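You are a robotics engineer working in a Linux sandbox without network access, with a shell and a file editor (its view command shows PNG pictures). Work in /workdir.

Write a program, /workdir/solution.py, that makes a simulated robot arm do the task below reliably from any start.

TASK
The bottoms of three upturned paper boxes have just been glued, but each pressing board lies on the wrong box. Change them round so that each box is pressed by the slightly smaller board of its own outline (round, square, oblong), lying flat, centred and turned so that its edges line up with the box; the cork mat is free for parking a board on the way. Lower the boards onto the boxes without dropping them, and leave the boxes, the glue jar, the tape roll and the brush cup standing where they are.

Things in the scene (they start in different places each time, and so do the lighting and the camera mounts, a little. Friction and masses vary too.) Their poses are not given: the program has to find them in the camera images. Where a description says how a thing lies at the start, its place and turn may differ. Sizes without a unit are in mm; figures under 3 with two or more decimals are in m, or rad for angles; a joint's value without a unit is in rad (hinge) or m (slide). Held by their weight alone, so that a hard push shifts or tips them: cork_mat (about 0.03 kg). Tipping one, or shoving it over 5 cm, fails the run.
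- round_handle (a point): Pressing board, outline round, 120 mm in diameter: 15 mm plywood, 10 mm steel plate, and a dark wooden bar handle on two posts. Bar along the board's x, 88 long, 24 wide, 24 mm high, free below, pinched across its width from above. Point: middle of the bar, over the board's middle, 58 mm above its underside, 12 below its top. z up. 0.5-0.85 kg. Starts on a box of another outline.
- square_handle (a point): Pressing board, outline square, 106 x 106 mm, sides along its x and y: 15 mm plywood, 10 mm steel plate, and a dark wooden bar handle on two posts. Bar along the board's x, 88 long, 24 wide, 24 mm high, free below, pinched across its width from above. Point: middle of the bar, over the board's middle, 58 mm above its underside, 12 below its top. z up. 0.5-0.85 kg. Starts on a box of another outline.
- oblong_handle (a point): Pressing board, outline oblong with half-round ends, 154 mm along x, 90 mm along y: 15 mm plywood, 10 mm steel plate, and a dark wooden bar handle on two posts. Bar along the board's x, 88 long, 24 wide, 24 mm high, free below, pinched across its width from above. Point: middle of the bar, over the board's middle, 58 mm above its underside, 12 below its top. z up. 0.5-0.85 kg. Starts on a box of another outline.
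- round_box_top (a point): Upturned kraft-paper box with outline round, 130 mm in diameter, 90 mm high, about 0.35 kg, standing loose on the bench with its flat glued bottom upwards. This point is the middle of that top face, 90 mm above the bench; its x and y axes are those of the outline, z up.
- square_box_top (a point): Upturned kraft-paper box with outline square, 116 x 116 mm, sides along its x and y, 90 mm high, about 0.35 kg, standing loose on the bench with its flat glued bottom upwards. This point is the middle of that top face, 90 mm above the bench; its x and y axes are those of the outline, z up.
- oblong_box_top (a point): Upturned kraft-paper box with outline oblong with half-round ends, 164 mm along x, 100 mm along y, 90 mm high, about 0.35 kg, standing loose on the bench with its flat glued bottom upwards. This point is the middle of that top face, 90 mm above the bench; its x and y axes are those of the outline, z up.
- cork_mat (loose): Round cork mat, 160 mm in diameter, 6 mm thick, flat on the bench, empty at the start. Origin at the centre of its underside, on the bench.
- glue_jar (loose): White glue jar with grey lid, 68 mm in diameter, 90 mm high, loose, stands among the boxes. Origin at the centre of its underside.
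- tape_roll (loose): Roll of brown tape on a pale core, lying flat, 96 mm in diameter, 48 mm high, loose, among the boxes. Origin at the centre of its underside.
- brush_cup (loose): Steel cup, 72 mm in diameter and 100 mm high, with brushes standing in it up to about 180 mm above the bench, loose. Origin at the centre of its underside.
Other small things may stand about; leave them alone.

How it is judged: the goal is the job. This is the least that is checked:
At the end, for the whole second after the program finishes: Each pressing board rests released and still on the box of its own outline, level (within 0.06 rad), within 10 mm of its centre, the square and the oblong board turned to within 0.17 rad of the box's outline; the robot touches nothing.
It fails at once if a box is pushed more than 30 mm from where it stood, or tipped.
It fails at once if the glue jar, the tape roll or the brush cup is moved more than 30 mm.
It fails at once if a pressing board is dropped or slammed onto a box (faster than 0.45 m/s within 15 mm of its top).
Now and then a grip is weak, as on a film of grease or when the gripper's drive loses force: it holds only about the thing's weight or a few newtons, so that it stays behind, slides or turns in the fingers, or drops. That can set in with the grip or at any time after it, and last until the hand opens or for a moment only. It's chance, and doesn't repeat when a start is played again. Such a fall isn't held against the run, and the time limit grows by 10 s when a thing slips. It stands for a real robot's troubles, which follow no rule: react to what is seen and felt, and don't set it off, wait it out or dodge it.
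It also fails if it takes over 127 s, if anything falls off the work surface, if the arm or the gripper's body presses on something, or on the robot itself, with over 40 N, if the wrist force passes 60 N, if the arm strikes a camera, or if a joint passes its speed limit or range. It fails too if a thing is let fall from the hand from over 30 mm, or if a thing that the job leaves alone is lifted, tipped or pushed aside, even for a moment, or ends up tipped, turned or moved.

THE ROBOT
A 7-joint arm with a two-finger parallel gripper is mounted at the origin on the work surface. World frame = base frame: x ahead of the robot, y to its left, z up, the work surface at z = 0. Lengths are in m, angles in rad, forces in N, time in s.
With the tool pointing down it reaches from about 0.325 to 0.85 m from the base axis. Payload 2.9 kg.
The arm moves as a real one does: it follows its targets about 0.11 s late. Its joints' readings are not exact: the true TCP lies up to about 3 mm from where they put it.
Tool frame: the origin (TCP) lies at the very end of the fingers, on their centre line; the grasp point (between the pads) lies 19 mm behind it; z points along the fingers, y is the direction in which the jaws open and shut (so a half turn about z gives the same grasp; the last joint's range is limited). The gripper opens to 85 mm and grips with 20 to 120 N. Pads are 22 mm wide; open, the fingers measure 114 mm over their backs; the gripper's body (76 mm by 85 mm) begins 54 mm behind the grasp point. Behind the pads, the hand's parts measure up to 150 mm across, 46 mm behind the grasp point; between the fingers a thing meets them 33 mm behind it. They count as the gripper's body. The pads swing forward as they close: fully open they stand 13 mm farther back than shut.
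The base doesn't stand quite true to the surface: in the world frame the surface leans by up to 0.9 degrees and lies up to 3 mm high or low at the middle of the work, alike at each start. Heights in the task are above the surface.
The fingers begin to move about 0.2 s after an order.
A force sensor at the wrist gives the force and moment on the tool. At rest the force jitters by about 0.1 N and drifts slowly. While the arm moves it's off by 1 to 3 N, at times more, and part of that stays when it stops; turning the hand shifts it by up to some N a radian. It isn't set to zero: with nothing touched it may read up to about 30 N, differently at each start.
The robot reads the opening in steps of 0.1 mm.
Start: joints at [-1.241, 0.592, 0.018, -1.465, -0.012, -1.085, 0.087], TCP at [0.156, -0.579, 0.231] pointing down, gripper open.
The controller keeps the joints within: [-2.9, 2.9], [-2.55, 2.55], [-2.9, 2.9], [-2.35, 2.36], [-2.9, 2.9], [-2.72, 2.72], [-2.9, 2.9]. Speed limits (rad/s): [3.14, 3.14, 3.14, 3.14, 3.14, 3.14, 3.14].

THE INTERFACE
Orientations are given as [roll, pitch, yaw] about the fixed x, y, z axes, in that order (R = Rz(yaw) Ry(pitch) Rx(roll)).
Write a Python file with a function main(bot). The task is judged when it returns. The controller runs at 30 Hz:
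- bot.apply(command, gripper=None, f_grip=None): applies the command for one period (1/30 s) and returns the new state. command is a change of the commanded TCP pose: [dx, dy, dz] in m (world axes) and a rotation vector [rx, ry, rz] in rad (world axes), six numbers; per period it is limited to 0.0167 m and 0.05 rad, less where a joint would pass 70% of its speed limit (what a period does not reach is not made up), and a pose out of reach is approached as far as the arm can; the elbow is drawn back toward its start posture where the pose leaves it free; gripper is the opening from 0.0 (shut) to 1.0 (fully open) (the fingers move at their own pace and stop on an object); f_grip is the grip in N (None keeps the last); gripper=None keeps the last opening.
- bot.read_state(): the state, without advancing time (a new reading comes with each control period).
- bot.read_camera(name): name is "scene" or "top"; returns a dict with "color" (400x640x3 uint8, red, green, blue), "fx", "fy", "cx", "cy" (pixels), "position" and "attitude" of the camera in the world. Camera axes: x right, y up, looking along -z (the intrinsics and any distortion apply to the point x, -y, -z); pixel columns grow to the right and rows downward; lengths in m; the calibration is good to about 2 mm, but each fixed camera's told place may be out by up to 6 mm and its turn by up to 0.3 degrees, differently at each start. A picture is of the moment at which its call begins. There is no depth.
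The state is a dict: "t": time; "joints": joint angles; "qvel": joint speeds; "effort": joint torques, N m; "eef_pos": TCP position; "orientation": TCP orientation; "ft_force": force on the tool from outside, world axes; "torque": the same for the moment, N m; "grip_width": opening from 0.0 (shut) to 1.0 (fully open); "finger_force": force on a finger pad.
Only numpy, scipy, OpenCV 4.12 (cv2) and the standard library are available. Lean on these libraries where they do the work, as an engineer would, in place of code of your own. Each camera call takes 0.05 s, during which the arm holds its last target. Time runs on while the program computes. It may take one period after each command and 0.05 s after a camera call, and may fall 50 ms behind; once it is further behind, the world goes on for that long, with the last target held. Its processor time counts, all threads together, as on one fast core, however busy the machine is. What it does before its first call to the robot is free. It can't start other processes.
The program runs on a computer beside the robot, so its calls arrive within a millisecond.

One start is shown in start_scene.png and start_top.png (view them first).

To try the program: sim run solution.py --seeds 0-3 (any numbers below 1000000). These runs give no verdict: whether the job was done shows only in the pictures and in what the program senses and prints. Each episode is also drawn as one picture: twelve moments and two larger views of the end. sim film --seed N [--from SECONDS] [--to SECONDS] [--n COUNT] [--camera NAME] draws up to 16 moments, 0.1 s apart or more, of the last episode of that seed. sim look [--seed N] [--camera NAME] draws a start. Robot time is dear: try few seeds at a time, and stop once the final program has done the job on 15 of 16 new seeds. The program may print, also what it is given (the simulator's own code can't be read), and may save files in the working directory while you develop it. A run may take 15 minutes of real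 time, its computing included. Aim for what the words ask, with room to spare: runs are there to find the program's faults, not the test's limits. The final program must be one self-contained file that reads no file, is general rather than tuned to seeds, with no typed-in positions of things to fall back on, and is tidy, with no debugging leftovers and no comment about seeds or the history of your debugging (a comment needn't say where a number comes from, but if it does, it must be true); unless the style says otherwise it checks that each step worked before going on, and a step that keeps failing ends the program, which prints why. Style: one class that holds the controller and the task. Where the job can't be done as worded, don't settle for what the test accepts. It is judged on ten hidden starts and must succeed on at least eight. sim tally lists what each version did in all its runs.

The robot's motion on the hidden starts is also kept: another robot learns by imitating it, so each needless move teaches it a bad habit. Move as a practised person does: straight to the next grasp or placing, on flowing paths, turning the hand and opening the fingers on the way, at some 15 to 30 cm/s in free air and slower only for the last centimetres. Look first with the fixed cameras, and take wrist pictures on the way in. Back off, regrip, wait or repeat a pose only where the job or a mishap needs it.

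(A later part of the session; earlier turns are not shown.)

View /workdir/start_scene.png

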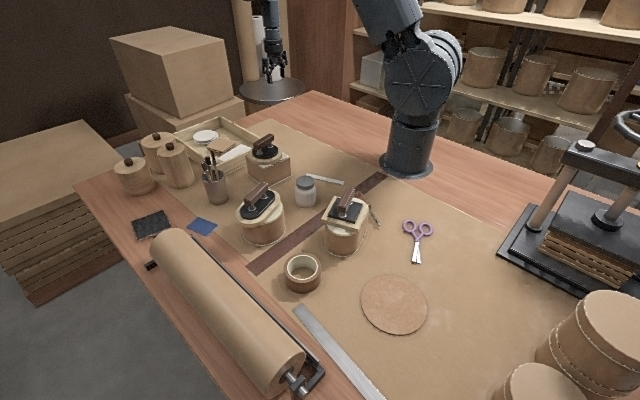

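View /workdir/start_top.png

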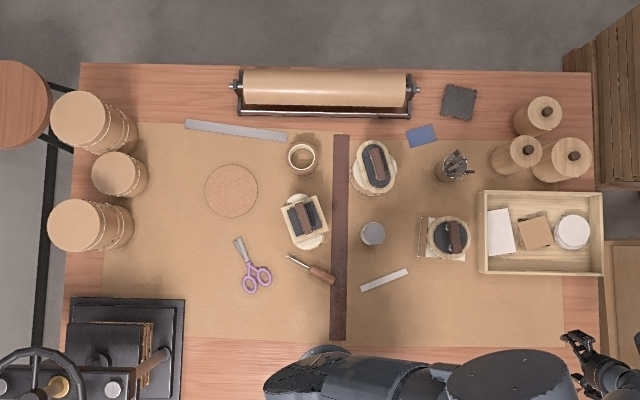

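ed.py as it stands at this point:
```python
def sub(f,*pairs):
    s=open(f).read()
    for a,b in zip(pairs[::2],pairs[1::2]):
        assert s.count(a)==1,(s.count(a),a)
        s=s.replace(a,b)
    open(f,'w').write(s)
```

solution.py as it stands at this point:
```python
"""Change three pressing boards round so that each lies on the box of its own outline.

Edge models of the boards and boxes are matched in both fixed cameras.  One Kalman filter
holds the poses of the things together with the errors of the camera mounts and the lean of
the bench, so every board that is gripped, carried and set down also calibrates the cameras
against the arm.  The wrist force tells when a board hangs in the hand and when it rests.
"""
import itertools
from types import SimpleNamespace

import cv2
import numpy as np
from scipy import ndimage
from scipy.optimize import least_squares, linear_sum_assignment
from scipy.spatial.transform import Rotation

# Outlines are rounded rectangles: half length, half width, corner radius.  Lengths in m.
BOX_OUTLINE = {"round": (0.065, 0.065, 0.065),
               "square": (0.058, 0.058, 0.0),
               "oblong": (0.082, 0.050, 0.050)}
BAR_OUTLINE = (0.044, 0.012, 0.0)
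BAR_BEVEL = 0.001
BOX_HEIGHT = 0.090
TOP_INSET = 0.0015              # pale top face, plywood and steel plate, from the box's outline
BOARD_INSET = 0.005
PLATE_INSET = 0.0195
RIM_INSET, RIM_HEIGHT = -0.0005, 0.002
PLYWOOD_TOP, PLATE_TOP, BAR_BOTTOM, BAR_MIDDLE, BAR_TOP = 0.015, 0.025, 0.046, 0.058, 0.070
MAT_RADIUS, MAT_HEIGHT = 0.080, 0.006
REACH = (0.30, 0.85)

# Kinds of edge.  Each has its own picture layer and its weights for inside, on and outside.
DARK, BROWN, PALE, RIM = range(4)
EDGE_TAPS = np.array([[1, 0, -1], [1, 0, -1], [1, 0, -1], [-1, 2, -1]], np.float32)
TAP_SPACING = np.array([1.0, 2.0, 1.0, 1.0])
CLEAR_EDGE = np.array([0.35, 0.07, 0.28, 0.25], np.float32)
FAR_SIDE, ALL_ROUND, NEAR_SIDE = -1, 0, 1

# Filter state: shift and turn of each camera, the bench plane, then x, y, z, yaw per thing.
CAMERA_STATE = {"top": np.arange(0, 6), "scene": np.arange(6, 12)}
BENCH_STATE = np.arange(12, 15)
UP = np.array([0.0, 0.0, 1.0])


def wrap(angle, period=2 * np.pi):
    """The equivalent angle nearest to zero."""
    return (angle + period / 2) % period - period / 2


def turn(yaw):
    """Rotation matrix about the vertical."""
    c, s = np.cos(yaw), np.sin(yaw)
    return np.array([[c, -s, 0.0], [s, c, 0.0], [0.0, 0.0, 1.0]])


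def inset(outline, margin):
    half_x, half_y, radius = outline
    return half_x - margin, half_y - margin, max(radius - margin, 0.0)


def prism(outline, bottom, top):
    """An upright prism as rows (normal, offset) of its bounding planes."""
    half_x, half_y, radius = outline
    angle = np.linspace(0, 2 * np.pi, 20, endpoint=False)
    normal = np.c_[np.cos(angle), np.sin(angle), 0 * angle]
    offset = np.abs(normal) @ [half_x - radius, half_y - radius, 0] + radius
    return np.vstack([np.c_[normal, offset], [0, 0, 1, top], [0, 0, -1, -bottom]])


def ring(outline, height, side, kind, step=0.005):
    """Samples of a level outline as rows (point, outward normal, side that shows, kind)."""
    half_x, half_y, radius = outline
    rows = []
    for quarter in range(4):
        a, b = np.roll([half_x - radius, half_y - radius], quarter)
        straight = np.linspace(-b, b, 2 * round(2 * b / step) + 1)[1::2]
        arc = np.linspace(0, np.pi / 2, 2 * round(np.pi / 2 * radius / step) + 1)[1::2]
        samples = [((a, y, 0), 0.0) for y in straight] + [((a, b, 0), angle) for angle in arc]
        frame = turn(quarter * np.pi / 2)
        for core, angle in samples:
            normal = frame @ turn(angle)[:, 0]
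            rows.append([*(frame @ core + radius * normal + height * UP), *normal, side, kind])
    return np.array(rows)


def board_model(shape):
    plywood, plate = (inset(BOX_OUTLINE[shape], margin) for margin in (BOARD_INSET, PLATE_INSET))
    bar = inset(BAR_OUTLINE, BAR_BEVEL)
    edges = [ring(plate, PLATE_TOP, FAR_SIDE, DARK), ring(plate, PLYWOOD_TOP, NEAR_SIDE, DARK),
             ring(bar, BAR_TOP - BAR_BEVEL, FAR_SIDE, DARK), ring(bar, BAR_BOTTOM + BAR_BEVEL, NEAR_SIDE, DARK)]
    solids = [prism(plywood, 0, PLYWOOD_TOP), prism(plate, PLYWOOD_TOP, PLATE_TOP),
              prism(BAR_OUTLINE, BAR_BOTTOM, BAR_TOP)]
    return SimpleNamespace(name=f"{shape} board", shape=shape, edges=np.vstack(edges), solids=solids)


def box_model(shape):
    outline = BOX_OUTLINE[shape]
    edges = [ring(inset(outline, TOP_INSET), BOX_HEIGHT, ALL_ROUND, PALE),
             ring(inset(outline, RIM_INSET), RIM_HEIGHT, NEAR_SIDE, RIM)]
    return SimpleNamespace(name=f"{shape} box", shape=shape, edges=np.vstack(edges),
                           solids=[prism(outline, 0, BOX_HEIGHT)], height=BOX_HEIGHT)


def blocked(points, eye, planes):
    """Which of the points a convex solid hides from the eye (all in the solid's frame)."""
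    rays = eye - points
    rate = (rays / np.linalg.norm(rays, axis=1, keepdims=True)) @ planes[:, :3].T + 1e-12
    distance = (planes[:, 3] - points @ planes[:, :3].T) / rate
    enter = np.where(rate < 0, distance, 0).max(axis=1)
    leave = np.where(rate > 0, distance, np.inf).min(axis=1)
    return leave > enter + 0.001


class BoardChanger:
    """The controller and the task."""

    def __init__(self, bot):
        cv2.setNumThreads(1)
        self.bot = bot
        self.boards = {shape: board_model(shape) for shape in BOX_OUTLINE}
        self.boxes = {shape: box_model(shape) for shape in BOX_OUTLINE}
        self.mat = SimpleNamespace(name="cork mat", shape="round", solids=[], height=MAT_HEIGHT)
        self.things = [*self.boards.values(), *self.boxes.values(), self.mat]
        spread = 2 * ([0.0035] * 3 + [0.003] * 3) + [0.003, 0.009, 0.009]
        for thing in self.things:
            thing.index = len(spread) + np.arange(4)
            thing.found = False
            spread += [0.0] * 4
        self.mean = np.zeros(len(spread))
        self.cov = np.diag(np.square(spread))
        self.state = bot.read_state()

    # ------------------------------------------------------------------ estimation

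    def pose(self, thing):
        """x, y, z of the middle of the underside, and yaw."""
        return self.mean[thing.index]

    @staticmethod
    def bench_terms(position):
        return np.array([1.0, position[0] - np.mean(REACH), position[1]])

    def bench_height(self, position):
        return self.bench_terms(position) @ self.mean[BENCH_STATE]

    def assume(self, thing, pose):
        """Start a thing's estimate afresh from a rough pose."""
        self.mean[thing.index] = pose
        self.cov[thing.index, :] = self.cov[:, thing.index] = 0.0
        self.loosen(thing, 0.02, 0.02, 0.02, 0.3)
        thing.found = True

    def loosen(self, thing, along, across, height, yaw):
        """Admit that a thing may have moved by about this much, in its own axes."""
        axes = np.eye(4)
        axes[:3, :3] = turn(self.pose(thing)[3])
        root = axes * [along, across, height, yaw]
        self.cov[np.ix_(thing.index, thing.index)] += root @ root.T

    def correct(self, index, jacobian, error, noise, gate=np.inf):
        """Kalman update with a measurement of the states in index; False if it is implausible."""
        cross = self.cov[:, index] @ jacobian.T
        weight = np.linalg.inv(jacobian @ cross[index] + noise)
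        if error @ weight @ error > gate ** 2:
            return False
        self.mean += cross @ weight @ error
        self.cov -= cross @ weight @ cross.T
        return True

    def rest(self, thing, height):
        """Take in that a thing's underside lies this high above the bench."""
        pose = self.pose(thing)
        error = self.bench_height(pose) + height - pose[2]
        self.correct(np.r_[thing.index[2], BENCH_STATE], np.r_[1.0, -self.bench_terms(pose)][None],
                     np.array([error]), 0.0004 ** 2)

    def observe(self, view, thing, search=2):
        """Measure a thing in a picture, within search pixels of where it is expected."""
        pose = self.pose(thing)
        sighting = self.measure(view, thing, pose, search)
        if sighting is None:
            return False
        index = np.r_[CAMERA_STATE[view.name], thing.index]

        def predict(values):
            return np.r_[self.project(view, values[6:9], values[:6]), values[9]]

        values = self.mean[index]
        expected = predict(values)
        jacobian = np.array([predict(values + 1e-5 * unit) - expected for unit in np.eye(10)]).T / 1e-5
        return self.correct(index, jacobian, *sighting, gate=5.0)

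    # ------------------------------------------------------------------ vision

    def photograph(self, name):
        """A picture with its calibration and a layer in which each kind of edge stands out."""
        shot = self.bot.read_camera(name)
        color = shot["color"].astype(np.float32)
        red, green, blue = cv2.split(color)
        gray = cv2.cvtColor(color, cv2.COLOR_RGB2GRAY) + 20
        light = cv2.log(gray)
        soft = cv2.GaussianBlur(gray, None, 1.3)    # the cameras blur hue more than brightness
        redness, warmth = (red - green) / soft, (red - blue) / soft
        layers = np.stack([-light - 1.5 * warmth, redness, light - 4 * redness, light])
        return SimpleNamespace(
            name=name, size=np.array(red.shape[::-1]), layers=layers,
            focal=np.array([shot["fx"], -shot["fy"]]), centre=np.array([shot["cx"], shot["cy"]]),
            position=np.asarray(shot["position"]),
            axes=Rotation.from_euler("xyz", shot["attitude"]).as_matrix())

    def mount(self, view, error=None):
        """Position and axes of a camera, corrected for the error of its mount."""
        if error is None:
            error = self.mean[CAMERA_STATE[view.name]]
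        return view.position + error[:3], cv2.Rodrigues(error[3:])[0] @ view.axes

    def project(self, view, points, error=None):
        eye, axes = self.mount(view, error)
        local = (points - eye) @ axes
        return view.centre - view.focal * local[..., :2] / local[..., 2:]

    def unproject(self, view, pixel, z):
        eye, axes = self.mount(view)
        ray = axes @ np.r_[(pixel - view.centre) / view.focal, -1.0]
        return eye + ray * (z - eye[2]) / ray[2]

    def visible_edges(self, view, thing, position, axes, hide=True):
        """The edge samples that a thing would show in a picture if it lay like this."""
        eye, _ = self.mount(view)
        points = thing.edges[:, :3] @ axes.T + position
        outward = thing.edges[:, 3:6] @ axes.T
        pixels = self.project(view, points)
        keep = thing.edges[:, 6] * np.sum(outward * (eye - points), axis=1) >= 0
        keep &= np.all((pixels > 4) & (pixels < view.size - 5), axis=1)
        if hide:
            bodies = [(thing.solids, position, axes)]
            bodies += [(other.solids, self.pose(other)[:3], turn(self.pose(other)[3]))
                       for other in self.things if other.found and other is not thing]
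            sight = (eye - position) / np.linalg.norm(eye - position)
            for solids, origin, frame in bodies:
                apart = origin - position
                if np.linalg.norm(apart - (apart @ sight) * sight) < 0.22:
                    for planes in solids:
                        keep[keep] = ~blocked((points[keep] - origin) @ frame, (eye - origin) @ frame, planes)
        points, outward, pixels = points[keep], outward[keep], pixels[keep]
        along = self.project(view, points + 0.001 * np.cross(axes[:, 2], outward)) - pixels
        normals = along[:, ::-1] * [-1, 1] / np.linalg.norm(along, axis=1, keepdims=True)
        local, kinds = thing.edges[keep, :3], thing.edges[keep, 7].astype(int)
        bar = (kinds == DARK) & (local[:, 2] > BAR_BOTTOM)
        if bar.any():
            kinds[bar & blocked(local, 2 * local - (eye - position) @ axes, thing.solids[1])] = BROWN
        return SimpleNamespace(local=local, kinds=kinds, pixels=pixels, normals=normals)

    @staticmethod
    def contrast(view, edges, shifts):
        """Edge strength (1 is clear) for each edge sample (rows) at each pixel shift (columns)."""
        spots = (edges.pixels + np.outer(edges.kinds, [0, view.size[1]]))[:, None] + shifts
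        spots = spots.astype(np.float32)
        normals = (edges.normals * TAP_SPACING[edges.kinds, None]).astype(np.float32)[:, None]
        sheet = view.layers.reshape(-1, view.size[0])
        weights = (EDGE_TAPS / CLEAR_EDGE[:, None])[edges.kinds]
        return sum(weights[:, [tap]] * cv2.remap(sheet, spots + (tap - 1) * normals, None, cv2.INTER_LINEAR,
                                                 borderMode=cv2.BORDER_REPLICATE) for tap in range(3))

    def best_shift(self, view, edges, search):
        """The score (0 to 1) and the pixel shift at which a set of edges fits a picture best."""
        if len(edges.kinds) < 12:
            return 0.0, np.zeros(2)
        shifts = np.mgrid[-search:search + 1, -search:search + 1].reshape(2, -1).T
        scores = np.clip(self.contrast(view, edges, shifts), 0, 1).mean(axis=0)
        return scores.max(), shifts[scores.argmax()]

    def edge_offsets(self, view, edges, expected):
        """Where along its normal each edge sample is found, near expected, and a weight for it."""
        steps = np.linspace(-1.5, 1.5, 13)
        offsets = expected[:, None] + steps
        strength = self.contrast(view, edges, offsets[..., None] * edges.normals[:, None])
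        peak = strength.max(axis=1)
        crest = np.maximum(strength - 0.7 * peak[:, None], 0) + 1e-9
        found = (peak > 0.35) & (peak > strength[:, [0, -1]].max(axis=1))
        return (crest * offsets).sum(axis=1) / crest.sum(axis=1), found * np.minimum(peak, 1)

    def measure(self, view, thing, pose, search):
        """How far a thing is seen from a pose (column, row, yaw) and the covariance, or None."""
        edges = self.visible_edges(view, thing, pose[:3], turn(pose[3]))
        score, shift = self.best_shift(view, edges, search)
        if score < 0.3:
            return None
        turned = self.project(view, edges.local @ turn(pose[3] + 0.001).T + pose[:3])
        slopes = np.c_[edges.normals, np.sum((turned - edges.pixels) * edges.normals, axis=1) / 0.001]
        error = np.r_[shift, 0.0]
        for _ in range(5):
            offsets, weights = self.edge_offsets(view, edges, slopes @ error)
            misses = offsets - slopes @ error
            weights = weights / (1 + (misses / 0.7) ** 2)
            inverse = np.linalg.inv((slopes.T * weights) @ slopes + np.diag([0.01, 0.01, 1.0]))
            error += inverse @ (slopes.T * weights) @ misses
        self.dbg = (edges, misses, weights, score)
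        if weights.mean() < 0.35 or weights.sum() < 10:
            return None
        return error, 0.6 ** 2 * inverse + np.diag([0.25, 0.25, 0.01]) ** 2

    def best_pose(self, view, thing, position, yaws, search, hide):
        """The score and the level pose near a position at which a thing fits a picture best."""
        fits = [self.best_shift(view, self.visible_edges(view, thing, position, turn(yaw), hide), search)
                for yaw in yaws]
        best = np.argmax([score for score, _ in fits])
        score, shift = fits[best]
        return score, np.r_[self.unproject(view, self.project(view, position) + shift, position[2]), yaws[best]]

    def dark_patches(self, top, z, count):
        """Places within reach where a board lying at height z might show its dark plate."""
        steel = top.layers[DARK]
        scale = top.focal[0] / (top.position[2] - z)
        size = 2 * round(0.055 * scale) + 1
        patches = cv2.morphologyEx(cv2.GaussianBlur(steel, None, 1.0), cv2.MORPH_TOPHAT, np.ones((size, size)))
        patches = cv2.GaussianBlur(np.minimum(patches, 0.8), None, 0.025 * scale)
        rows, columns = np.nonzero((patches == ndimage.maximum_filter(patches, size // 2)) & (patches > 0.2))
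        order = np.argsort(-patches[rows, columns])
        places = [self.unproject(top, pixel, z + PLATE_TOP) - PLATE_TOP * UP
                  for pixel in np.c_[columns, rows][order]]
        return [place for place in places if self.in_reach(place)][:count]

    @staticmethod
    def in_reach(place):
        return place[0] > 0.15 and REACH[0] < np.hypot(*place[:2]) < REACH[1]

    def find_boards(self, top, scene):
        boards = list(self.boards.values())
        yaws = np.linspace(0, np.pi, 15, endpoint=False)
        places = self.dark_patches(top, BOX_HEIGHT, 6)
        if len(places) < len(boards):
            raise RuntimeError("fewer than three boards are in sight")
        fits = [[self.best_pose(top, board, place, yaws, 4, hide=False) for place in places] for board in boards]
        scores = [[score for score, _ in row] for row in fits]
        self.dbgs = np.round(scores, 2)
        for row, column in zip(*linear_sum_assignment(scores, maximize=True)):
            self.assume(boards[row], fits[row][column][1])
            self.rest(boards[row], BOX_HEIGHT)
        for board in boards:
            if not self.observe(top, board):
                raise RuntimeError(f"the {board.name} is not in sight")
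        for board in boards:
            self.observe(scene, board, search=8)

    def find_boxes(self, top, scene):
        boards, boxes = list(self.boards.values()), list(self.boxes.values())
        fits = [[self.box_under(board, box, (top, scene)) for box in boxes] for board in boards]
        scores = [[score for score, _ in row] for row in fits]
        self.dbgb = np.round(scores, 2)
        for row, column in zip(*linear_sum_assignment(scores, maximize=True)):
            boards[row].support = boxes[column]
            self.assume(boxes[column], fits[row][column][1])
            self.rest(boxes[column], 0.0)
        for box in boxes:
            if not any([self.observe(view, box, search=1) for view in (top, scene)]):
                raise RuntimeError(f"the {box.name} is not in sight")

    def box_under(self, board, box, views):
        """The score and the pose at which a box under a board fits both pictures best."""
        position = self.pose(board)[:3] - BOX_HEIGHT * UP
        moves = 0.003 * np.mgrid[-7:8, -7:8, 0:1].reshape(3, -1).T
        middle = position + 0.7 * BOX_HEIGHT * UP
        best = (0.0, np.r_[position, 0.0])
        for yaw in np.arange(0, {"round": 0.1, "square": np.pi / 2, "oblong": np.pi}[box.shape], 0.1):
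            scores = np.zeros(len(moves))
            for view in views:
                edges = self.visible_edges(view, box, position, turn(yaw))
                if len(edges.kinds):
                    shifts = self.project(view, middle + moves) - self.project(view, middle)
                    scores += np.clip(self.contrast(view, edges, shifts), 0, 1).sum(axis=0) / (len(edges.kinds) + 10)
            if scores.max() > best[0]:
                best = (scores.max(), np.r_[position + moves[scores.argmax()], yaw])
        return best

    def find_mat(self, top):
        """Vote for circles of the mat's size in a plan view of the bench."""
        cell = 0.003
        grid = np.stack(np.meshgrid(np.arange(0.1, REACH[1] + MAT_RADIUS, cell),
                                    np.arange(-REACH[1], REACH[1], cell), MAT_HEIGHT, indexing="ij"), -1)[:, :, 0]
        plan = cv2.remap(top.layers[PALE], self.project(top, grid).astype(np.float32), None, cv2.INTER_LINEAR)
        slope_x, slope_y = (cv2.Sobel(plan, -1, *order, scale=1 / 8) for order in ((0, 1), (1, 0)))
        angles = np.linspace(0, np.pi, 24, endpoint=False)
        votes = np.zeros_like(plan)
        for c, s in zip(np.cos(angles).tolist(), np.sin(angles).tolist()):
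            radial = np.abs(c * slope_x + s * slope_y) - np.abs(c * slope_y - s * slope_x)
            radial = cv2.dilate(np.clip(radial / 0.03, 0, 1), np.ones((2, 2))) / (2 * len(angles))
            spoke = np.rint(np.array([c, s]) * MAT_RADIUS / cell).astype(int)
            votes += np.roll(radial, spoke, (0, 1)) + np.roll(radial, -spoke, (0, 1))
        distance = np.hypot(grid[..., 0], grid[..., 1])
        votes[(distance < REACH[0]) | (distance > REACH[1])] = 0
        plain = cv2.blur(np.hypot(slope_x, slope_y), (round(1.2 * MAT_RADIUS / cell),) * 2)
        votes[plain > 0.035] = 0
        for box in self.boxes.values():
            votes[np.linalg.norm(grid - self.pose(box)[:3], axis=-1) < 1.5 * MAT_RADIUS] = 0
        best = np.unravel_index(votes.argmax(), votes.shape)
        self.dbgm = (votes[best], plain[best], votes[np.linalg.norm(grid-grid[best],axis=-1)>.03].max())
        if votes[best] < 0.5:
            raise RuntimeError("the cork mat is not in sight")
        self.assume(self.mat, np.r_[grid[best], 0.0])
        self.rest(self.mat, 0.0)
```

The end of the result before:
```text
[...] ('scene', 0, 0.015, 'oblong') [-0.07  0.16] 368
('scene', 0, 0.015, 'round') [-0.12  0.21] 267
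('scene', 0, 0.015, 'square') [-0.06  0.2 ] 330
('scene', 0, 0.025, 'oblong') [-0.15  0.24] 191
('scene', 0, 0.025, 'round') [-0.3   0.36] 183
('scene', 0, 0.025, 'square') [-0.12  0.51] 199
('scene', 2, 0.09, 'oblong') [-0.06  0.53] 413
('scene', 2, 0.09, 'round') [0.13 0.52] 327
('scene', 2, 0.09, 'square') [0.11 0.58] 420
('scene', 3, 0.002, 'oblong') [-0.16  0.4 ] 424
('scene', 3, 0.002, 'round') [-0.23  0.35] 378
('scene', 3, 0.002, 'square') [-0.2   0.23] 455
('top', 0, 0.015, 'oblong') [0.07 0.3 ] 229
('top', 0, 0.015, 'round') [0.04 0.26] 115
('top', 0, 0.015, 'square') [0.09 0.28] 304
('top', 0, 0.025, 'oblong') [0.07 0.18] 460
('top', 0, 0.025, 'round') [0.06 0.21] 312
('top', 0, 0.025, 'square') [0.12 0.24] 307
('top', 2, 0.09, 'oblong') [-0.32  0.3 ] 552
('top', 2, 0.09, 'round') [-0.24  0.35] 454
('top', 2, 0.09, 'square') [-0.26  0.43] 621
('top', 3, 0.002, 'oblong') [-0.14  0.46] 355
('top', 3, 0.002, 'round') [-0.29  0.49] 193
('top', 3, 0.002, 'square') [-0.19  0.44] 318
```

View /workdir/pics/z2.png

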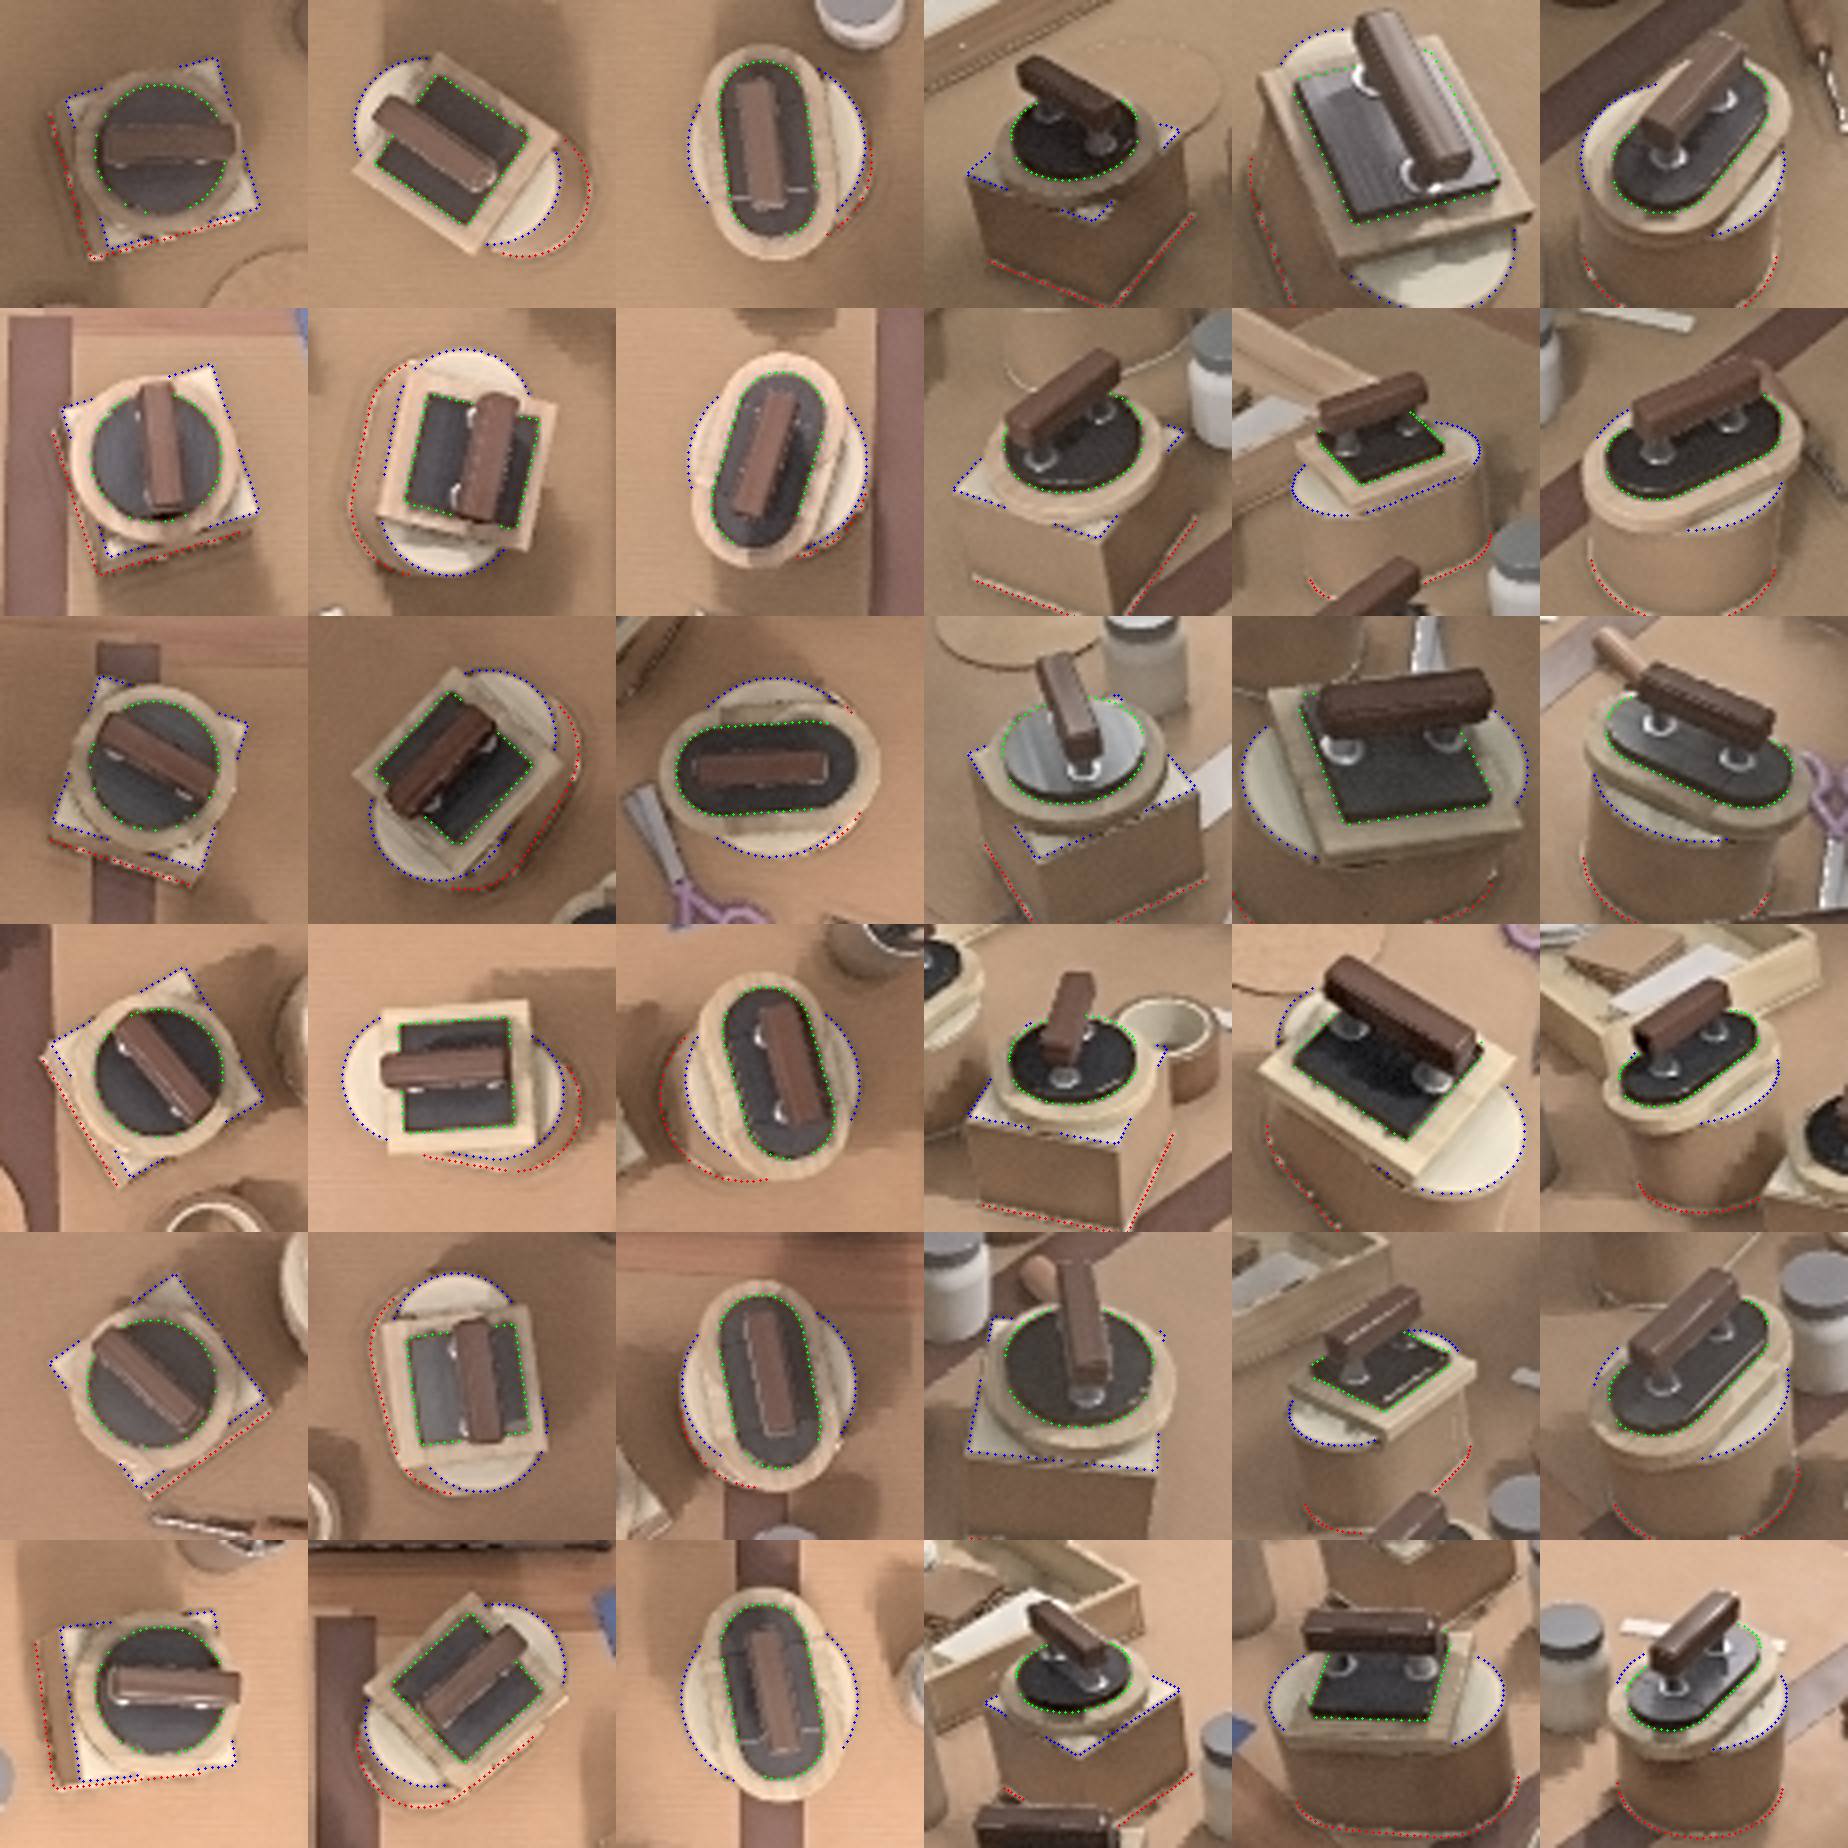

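```bash
cd /workdir; python3 - <<'E'
from ed import sub
sub('p_head.py','prism(BAR_OUTLINE, BAR_BOTTOM, BAR_TOP)','prism(bar, BAR_BOTTOM + BAR_BEVEL, BAR_TOP - BAR_BEVEL)','TOP_INSET = 0.0015','TOP_INSET = 0.002 ','RIM_INSET, RIM_HEIGHT = -0.0005, 0.002','RIM_HEIGHT = 0.002              # the light line round the foot of a box','inset(outline, RIM_INSET)','outline',
'[0.35, 0.07, 0.28, 0.25]','[0.45, 0.08, 0.28, 0.22]')
E
cat p_head.py p_init.py p_see.py > solution.py; python3 off.py; for t in 0.015 0.06; do sed "s|radial / 0.03|radial / $t|" -i solution.py; python3 off.py | grep -o "mat [^]]*]" | tr '\n' ' '; echo; cat p_head.py p_init.py p_see.py > solution.py; done
```

View /workdir/pics/z2.png

```text
0 [0.02 0.14 0.32 0.04] mat [0.9596 0.0137 0.7089] [0.499 0.146] bench [ 0.0016  0.0019 -0.0018]
   [[69, 92, 55, 36, 26, 31], [87, 60, 50, 39, 27, 38], [56, 49, 99, 32, 27, 36]] [[0.8, 1.16, 0.71], [0.65, 0.6, 1.19], [1.44, 0.83, 0.82]]
   [[-1.0, 3.0], [-2.0, 1.0], [-7.0, 4.0]] 0.85/0.1 0.64/0.2 0.90/0.1 0.68/0.2 0.94/0.1 0.75/0.1 0.79/0.3 0.63/0.2 0.67/0.1 0.63/0.1 0.72/0.1 0.65/0.1 
1 [0.01 0.14 0.33 0.04] mat [1.     0.0114 0.7028] [0.604 0.371] bench [-0.0012  0.006  -0.0055]
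   [[29, 52, 92, 33, 76, 30], [36, 52, 63, 37, 85, 25], [30, 97, 51, 30, 49, 25]] [[0.85, 1.11, 0.75], [0.91, 0.9, 1.37], [1.06, 0.78, 0.95]]
   [[0.0, 8.0], [-4.0, 5.0], [2.0, 0.0]] 0.83/0.2 0.54/1.0 0.88/0.1 0.73/0.1 0.84/0.2 0.75/0.2 0.64/0.1 0.44/0.4 0.57/1.3 0.72/0.1 0.78/0.1 0.60/0.4 
2 [0.01 0.14 0.34 0.04] mat [1.     0.0131 0.8276] [ 0.433 -0.211] bench [-0.0013  0.0003 -0.0023]
   [[97, 65, 52, 36, 21, 26], [68, 74, 51, 40, 23, 30], [52, 56, 96, 34, 26, 27]] [[0.98, 1.41, 0.66], [0.78, 0.8, 1.3], [1.47, 0.82, 0.85]]
   [[-4.0, -1.0], [-3.0, -5.0], [-2.0, 2.0]] 0.81/0.0 0.76/0.1 0.79/0.1 0.73/0.0 0.79/0.1 0.84/0.2 0.76/0.2 0.76/0.2 0.73/0.2 0.78/0.1 0.62/0.1 0.67/0.2 
3 [0.01 0.15 0.35 0.03] mat [0.9032 0.0188 0.7745] [ 0.484 -0.313] bench [-0.0008  0.004  -0.0051]
   [[31, 33, 34, 95, 69, 52], [38, 35, 37, 63, 86, 49], [37, 38, 31, 49, 57, 98]] [[0.85, 1.49, 0.73], [0.71, 0.72, 1.43], [1.51, 0.72, 0.79]]
   [[-3.0, -2.0], [-2.0, 4.0], [-3.0, 2.0]] 0.81/0.0 0.71/0.2 0.66/0.1 0.68/0.1 0.91/0.1 0.81/0.1 0.82/0.1 0.87/0.1 0.85/0.0 0.81/0.0 0.83/0.2 0.82/0.1 
4 [0.01 0.15 0.33 0.03] mat [1.     0.0144 0.7262] [ 0.565 -0.19 ] bench [ 0.0007 -0.0053 -0.0009]
   [[30, 64, 51, 31, 93, 28], [36, 87, 50, 36, 63, 24], [33, 56, 98, 27, 51, 25]] [[0.91, 1.28, 0.72], [0.75, 0.71, 1.39], [1.4, 0.78, 0.85]]
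   [[2.0, 2.0], [3.0, -3.0], [-4.0, 2.0]] 0.75/0.0 0.55/0.1 0.84/0.2 0.63/0.3 0.90/0.1 0.67/0.2 0.77/0.1 0.72/0.2 0.69/0.4 0.67/0.3 0.87/0.2 0.62/0.1 
5 [0.   0.15 0.33 0.03] mat [0.9795 0.012  0.713 ] [0.487 0.092] bench [ 0.0004  0.     -0.0031]
   [[52, 88, 77, 23, 17, 10], [55, 64, 88, 25, 19, 13], [76, 54, 54, 27, 25, 12]] [[0.7, 1.51, 0.7], [0.8, 0.78, 1.39], [1.21, 0.62, 0.76]]
   [[2.0, 5.0], [5.0, -3.0], [-5.0, 1.0]] 0.75/0.0 0.67/0.1 0.88/0.1 0.81/0.0 0.83/0.2 0.73/0.2 0.73/0.2 0.60/0.2 0.80/0.1 0.72/0.1 0.75/0.1 0.65/0.1 
6 [0.   0.14 0.34 0.03] mat [0.9911 0.012  0.7295] [ 0.424 -0.31 ] bench [-0.0001 -0.0008 -0.0056]
   [[31, 31, 61, 78, 46, 12], [29, 37, 79, 51, 38, 14], [33, 25, 44, 41, 85, 23]] [[0.68, 1.25, 0.62], [0.68, 0.76, 1.28], [1.4, 0.69, 0.83]]
   [[-0.0, 5.0], [-3.0, -2.0], [-5.0, 4.0]] 0.71/0.1 0.76/0.1 0.72/0.1 0.47/0.2 0.80/0.1 0.69/0.1 0.83/0.1 0.76/0.1 0.59/0.1 0.68/0.1 0.86/0.2 0.70/0.2 
7 [0.01 0.15 0.33 0.03] mat [0.9996 0.012  0.7529] [0.571 0.299] bench [-0.0005  0.0071 -0.007 ]
   [[29, 90, 36, 34, 74, 51], [31, 65, 39, 36, 91, 47], [39, 52, 37, 31, 60, 99]] [[0.86, 1.22, 0.72], [0.85, 0.81, 1.44], [1.42, 0.77, 0.82]]
   [[-2.0, 5.0], [-1.0, -5.0], [1.0, 5.0]] 0.82/0.1 0.73/0.2 0.87/0.1 0.75/0.1 0.86/0.1 0.79/0.1 0.73/0.2 0.73/0.2 0.63/0.2 0.73/0.3 0.80/0.1 0.70/0.1 
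8 [0.   0.15 0.34 0.03] mat [1.     0.0133 0.7559] [ 0.466 -0.301] bench [-0.0004  0.0039 -0.0073]
   [[34, 78, 97, 60, 32, 28], [29, 83, 63, 57, 36, 26], [34, 57, 52, 100, 31, 27]] [[0.77, 1.42, 0.7], [0.7, 0.7, 1.32], [1.38, 0.77, 0.96]]
   [[1.0, -1.0], [3.0, 2.0], [-2.0, 2.0]] 0.90/0.1 0.60/0.1 0.85/0.0 0.66/0.1 0.88/0.0 0.74/0.1 0.82/0.1 0.70/0.1 0.76/0.1 0.68/0.1 0.65/0.2 0.82/0.1 
9 [0.   0.15 0.34 0.03] mat [1.     0.0161 0.7474] [0.427 0.059] bench [ 0.     -0.0019  0.0002]
   [[72, 98, 54, 34, 25, 24], [93, 69, 52, 39, 25, 25], [58, 52, 100, 29, 30, 22]] [[0.96, 1.44, 0.77], [0.7, 0.72, 1.27], [1.25, 0.82, 0.83]]
   [[-3.0, 2.0], [5.0, -7.0], [3.0, 1.0]] 0.83/0.1 0.76/0.3 0.88/0.1 0.64/0.1 0.90/0.2 0.77/0.3 0.73/0.1 0.63/0.1 0.71/0.2 0.62/0.2 0.74/0.0 0.63/0.1 
10 [0.01 0.14 0.34 0.03] mat [1.     0.0105 0.7177] [0.544 0.404] bench [-0.0008  0.001  -0.0028]
   [[27, 90, 52, 35, 73, 28], [27, 58, 50, 38, 81, 26], [27, 47, 98, 30, 48, 24]] [[0.82, 1.31, 0.7], [0.92, 0.83, 1.44], [1.5, 0.8, 0.91]]
   [[-5.0, 2.0], [-4.0, 5.0], [-2.0, 1.0]] 0.85/0.2 0.75/0.1 0.83/0.0 0.74/0.0 0.89/0.1 0.78/0.1 0.73/0.1 0.66/0.1 0.82/0.2 0.61/0.1 0.80/0.0 0.73/0.1 
11 [0.   0.14 0.32 0.03] mat [0.9435 0.0146 0.6948] [0.484 0.173] bench [-0.0004  0.0042 -0.0008]
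   [[31, 90, 22, 50, 71, 36], [30, 65, 40, 47, 90, 39], [30, 51, 27, 99, 55, 31]] [[0.89, 1.23, 0.82], [0.91, 0.91, 1.5], [1.48, 0.74, 0.84]]
   [[2.0, -4.0], [0.0, 1.0], [5.0, -1.0]] 0.77/0.0 0.65/0.2 0.83/0.1 0.67/0.1 0.87/0.1 0.76/0.1 0.82/0.0 0.65/0.0 0.61/0.0 0.57/0.2 0.78/0.1 0.75/0.1 
('scene', 0, 0.015, 'oblong') [-0.18  0.19] 367
('scene', 0, 0.015, 'round') [-0.21  0.25] 265
('scene', 0, 0.015, 'square') [-0.19  0.28] 330
('scene', 0, 0.025, 'oblong') [-0.11  0.23] 197
('scene', 0, 0.025, 'round') [-0.3   0.37] 191
('scene', 0, 0.025, 'square') [-0.1   0.48] 206
('scene', 0, 0.047, 'oblong') [-0.52  0.38] 14
('scene', 0, 0.047, 'round') [-0.33  0.37] 52
('scene', 0, 0.047, 'square') [-0.51  0.5 ] 46
('scene', 0, 0.069, 'oblong') [-0.58  0.31] 223
('scene', 0, 0.069, 'round') [-0.48  0.37] 175
('scene', 0, 0.069, 'square') [-0.49  0.38] 205
('scene', 1, 0.047, 'oblong') [-0.19  0.32] 210
('scene', 1, 0.047, 'round') [-0.28  0.31] 168
('scene', 1, 0.047, 'square') [-0.29  0.4 ] 171
('scene', 1, 0.069, 'oblong') [-0.    0.31] 8
('scene', 1, 0.069, 'round') [-0.29  0.23] 23
('scene', 1, 0.069, 'square') [-0.16  0.42] 22
('scene', 2, 0.09, 'oblong') [-0.04  0.48] 424
('scene', 2, 0.09, 'round') [0.17 0.49] 329
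('scene', 2, 0.09, 'square') [0.21 0.55] 379
('scene', 3, 0.002, 'oblong') [-0.17  0.43] 351
('scene', 3, 0.002, 'round') [-0.25  0.32] 281
('scene', 3, 0.002, 'square') [-0.16  0.25] 468
('top', 0, 0.015, 'oblong') [0.   0.33] 229
('top', 0, 0.015, 'round') [0.11 0.29] 123
('top', 0, 0.015, 'square') [0.08 0.29] 316
('top', 0, 0.025, 'oblong') [0.1  0.18] 463
('top', 0, 0.025, 'round') [0.07 0.22] 324
('top', 0, 0.025, 'square') [0.15 0.26] 313
('top', 0, 0.047, 'round') [0.08 0.37] 5
('top', 0, 0.047, 'square') [-0.07  0.32] 39
('top', 0, 0.069, 'round') [-0.05  0.34] 67
('top', 0, 0.069, 'square') [0.08 0.33] 89
('top', 1, 0.047, 'oblong') [0.13 0.29] 235
('top', 1, 0.047, 'round') [0.19 0.35] 202
('top', 1, 0.047, 'square') [0.12 0.34] 175
('top', 1, 0.069, 'oblong') [-0.05  0.29] 249
('top', 1, 0.069, 'round') [0.3  0.27] 191
('top', 1, 0.069, 'square') [0.09 0.33] 172
('top', 2, 0.09, 'oblong') [-0.16  0.27] 539
('top', 2, 0.09, 'round') [-0.07  0.32] 458
('top', 2, 0.09, 'square') [-0.12  0.39] 576
('top', 3, 0.002, 'oblong') [-0.1   0.47] 228
('top', 3, 0.002, 'round') [-0.27  0.49] 77
('top', 3, 0.002, 'square') [-0.14  0.48] 325
mat [1.     0.0137 0.8132] mat [1.     0.0114 0.7904] mat [1.     0.0131 0.9192] mat [0.9612 0.0196 0.8974] mat [1.     0.0141 0.8443] mat [1.     0.0119 0.8545] mat [1.     0.0122 0.8482] mat [1.     0.012  0.8499] mat [1.    0.013 0.858] mat [1.     0.0161 0.8649] mat [1.     0.0105 0.8231] mat [0.9854 0.0147 0.8173] 
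mat [0.7665 0.0137 0.6124] mat [0.9222 0.0114 0.5966] mat [0.9335 0.0131 0.6499] mat [0.8083 0.0192 0.6304] mat [0.9433 0.0143 0.6117] mat [0.8149 0.012  0.6097] mat [0.8236 0.0118 0.6031] mat [0.8547 0.0118 0.6313] mat [1.     0.0133 0.6353] mat [0.9593 0.0161 0.6156] mat [1.     0.0105 0.6147] mat [0.7936 0.0146 0.625 ]
```

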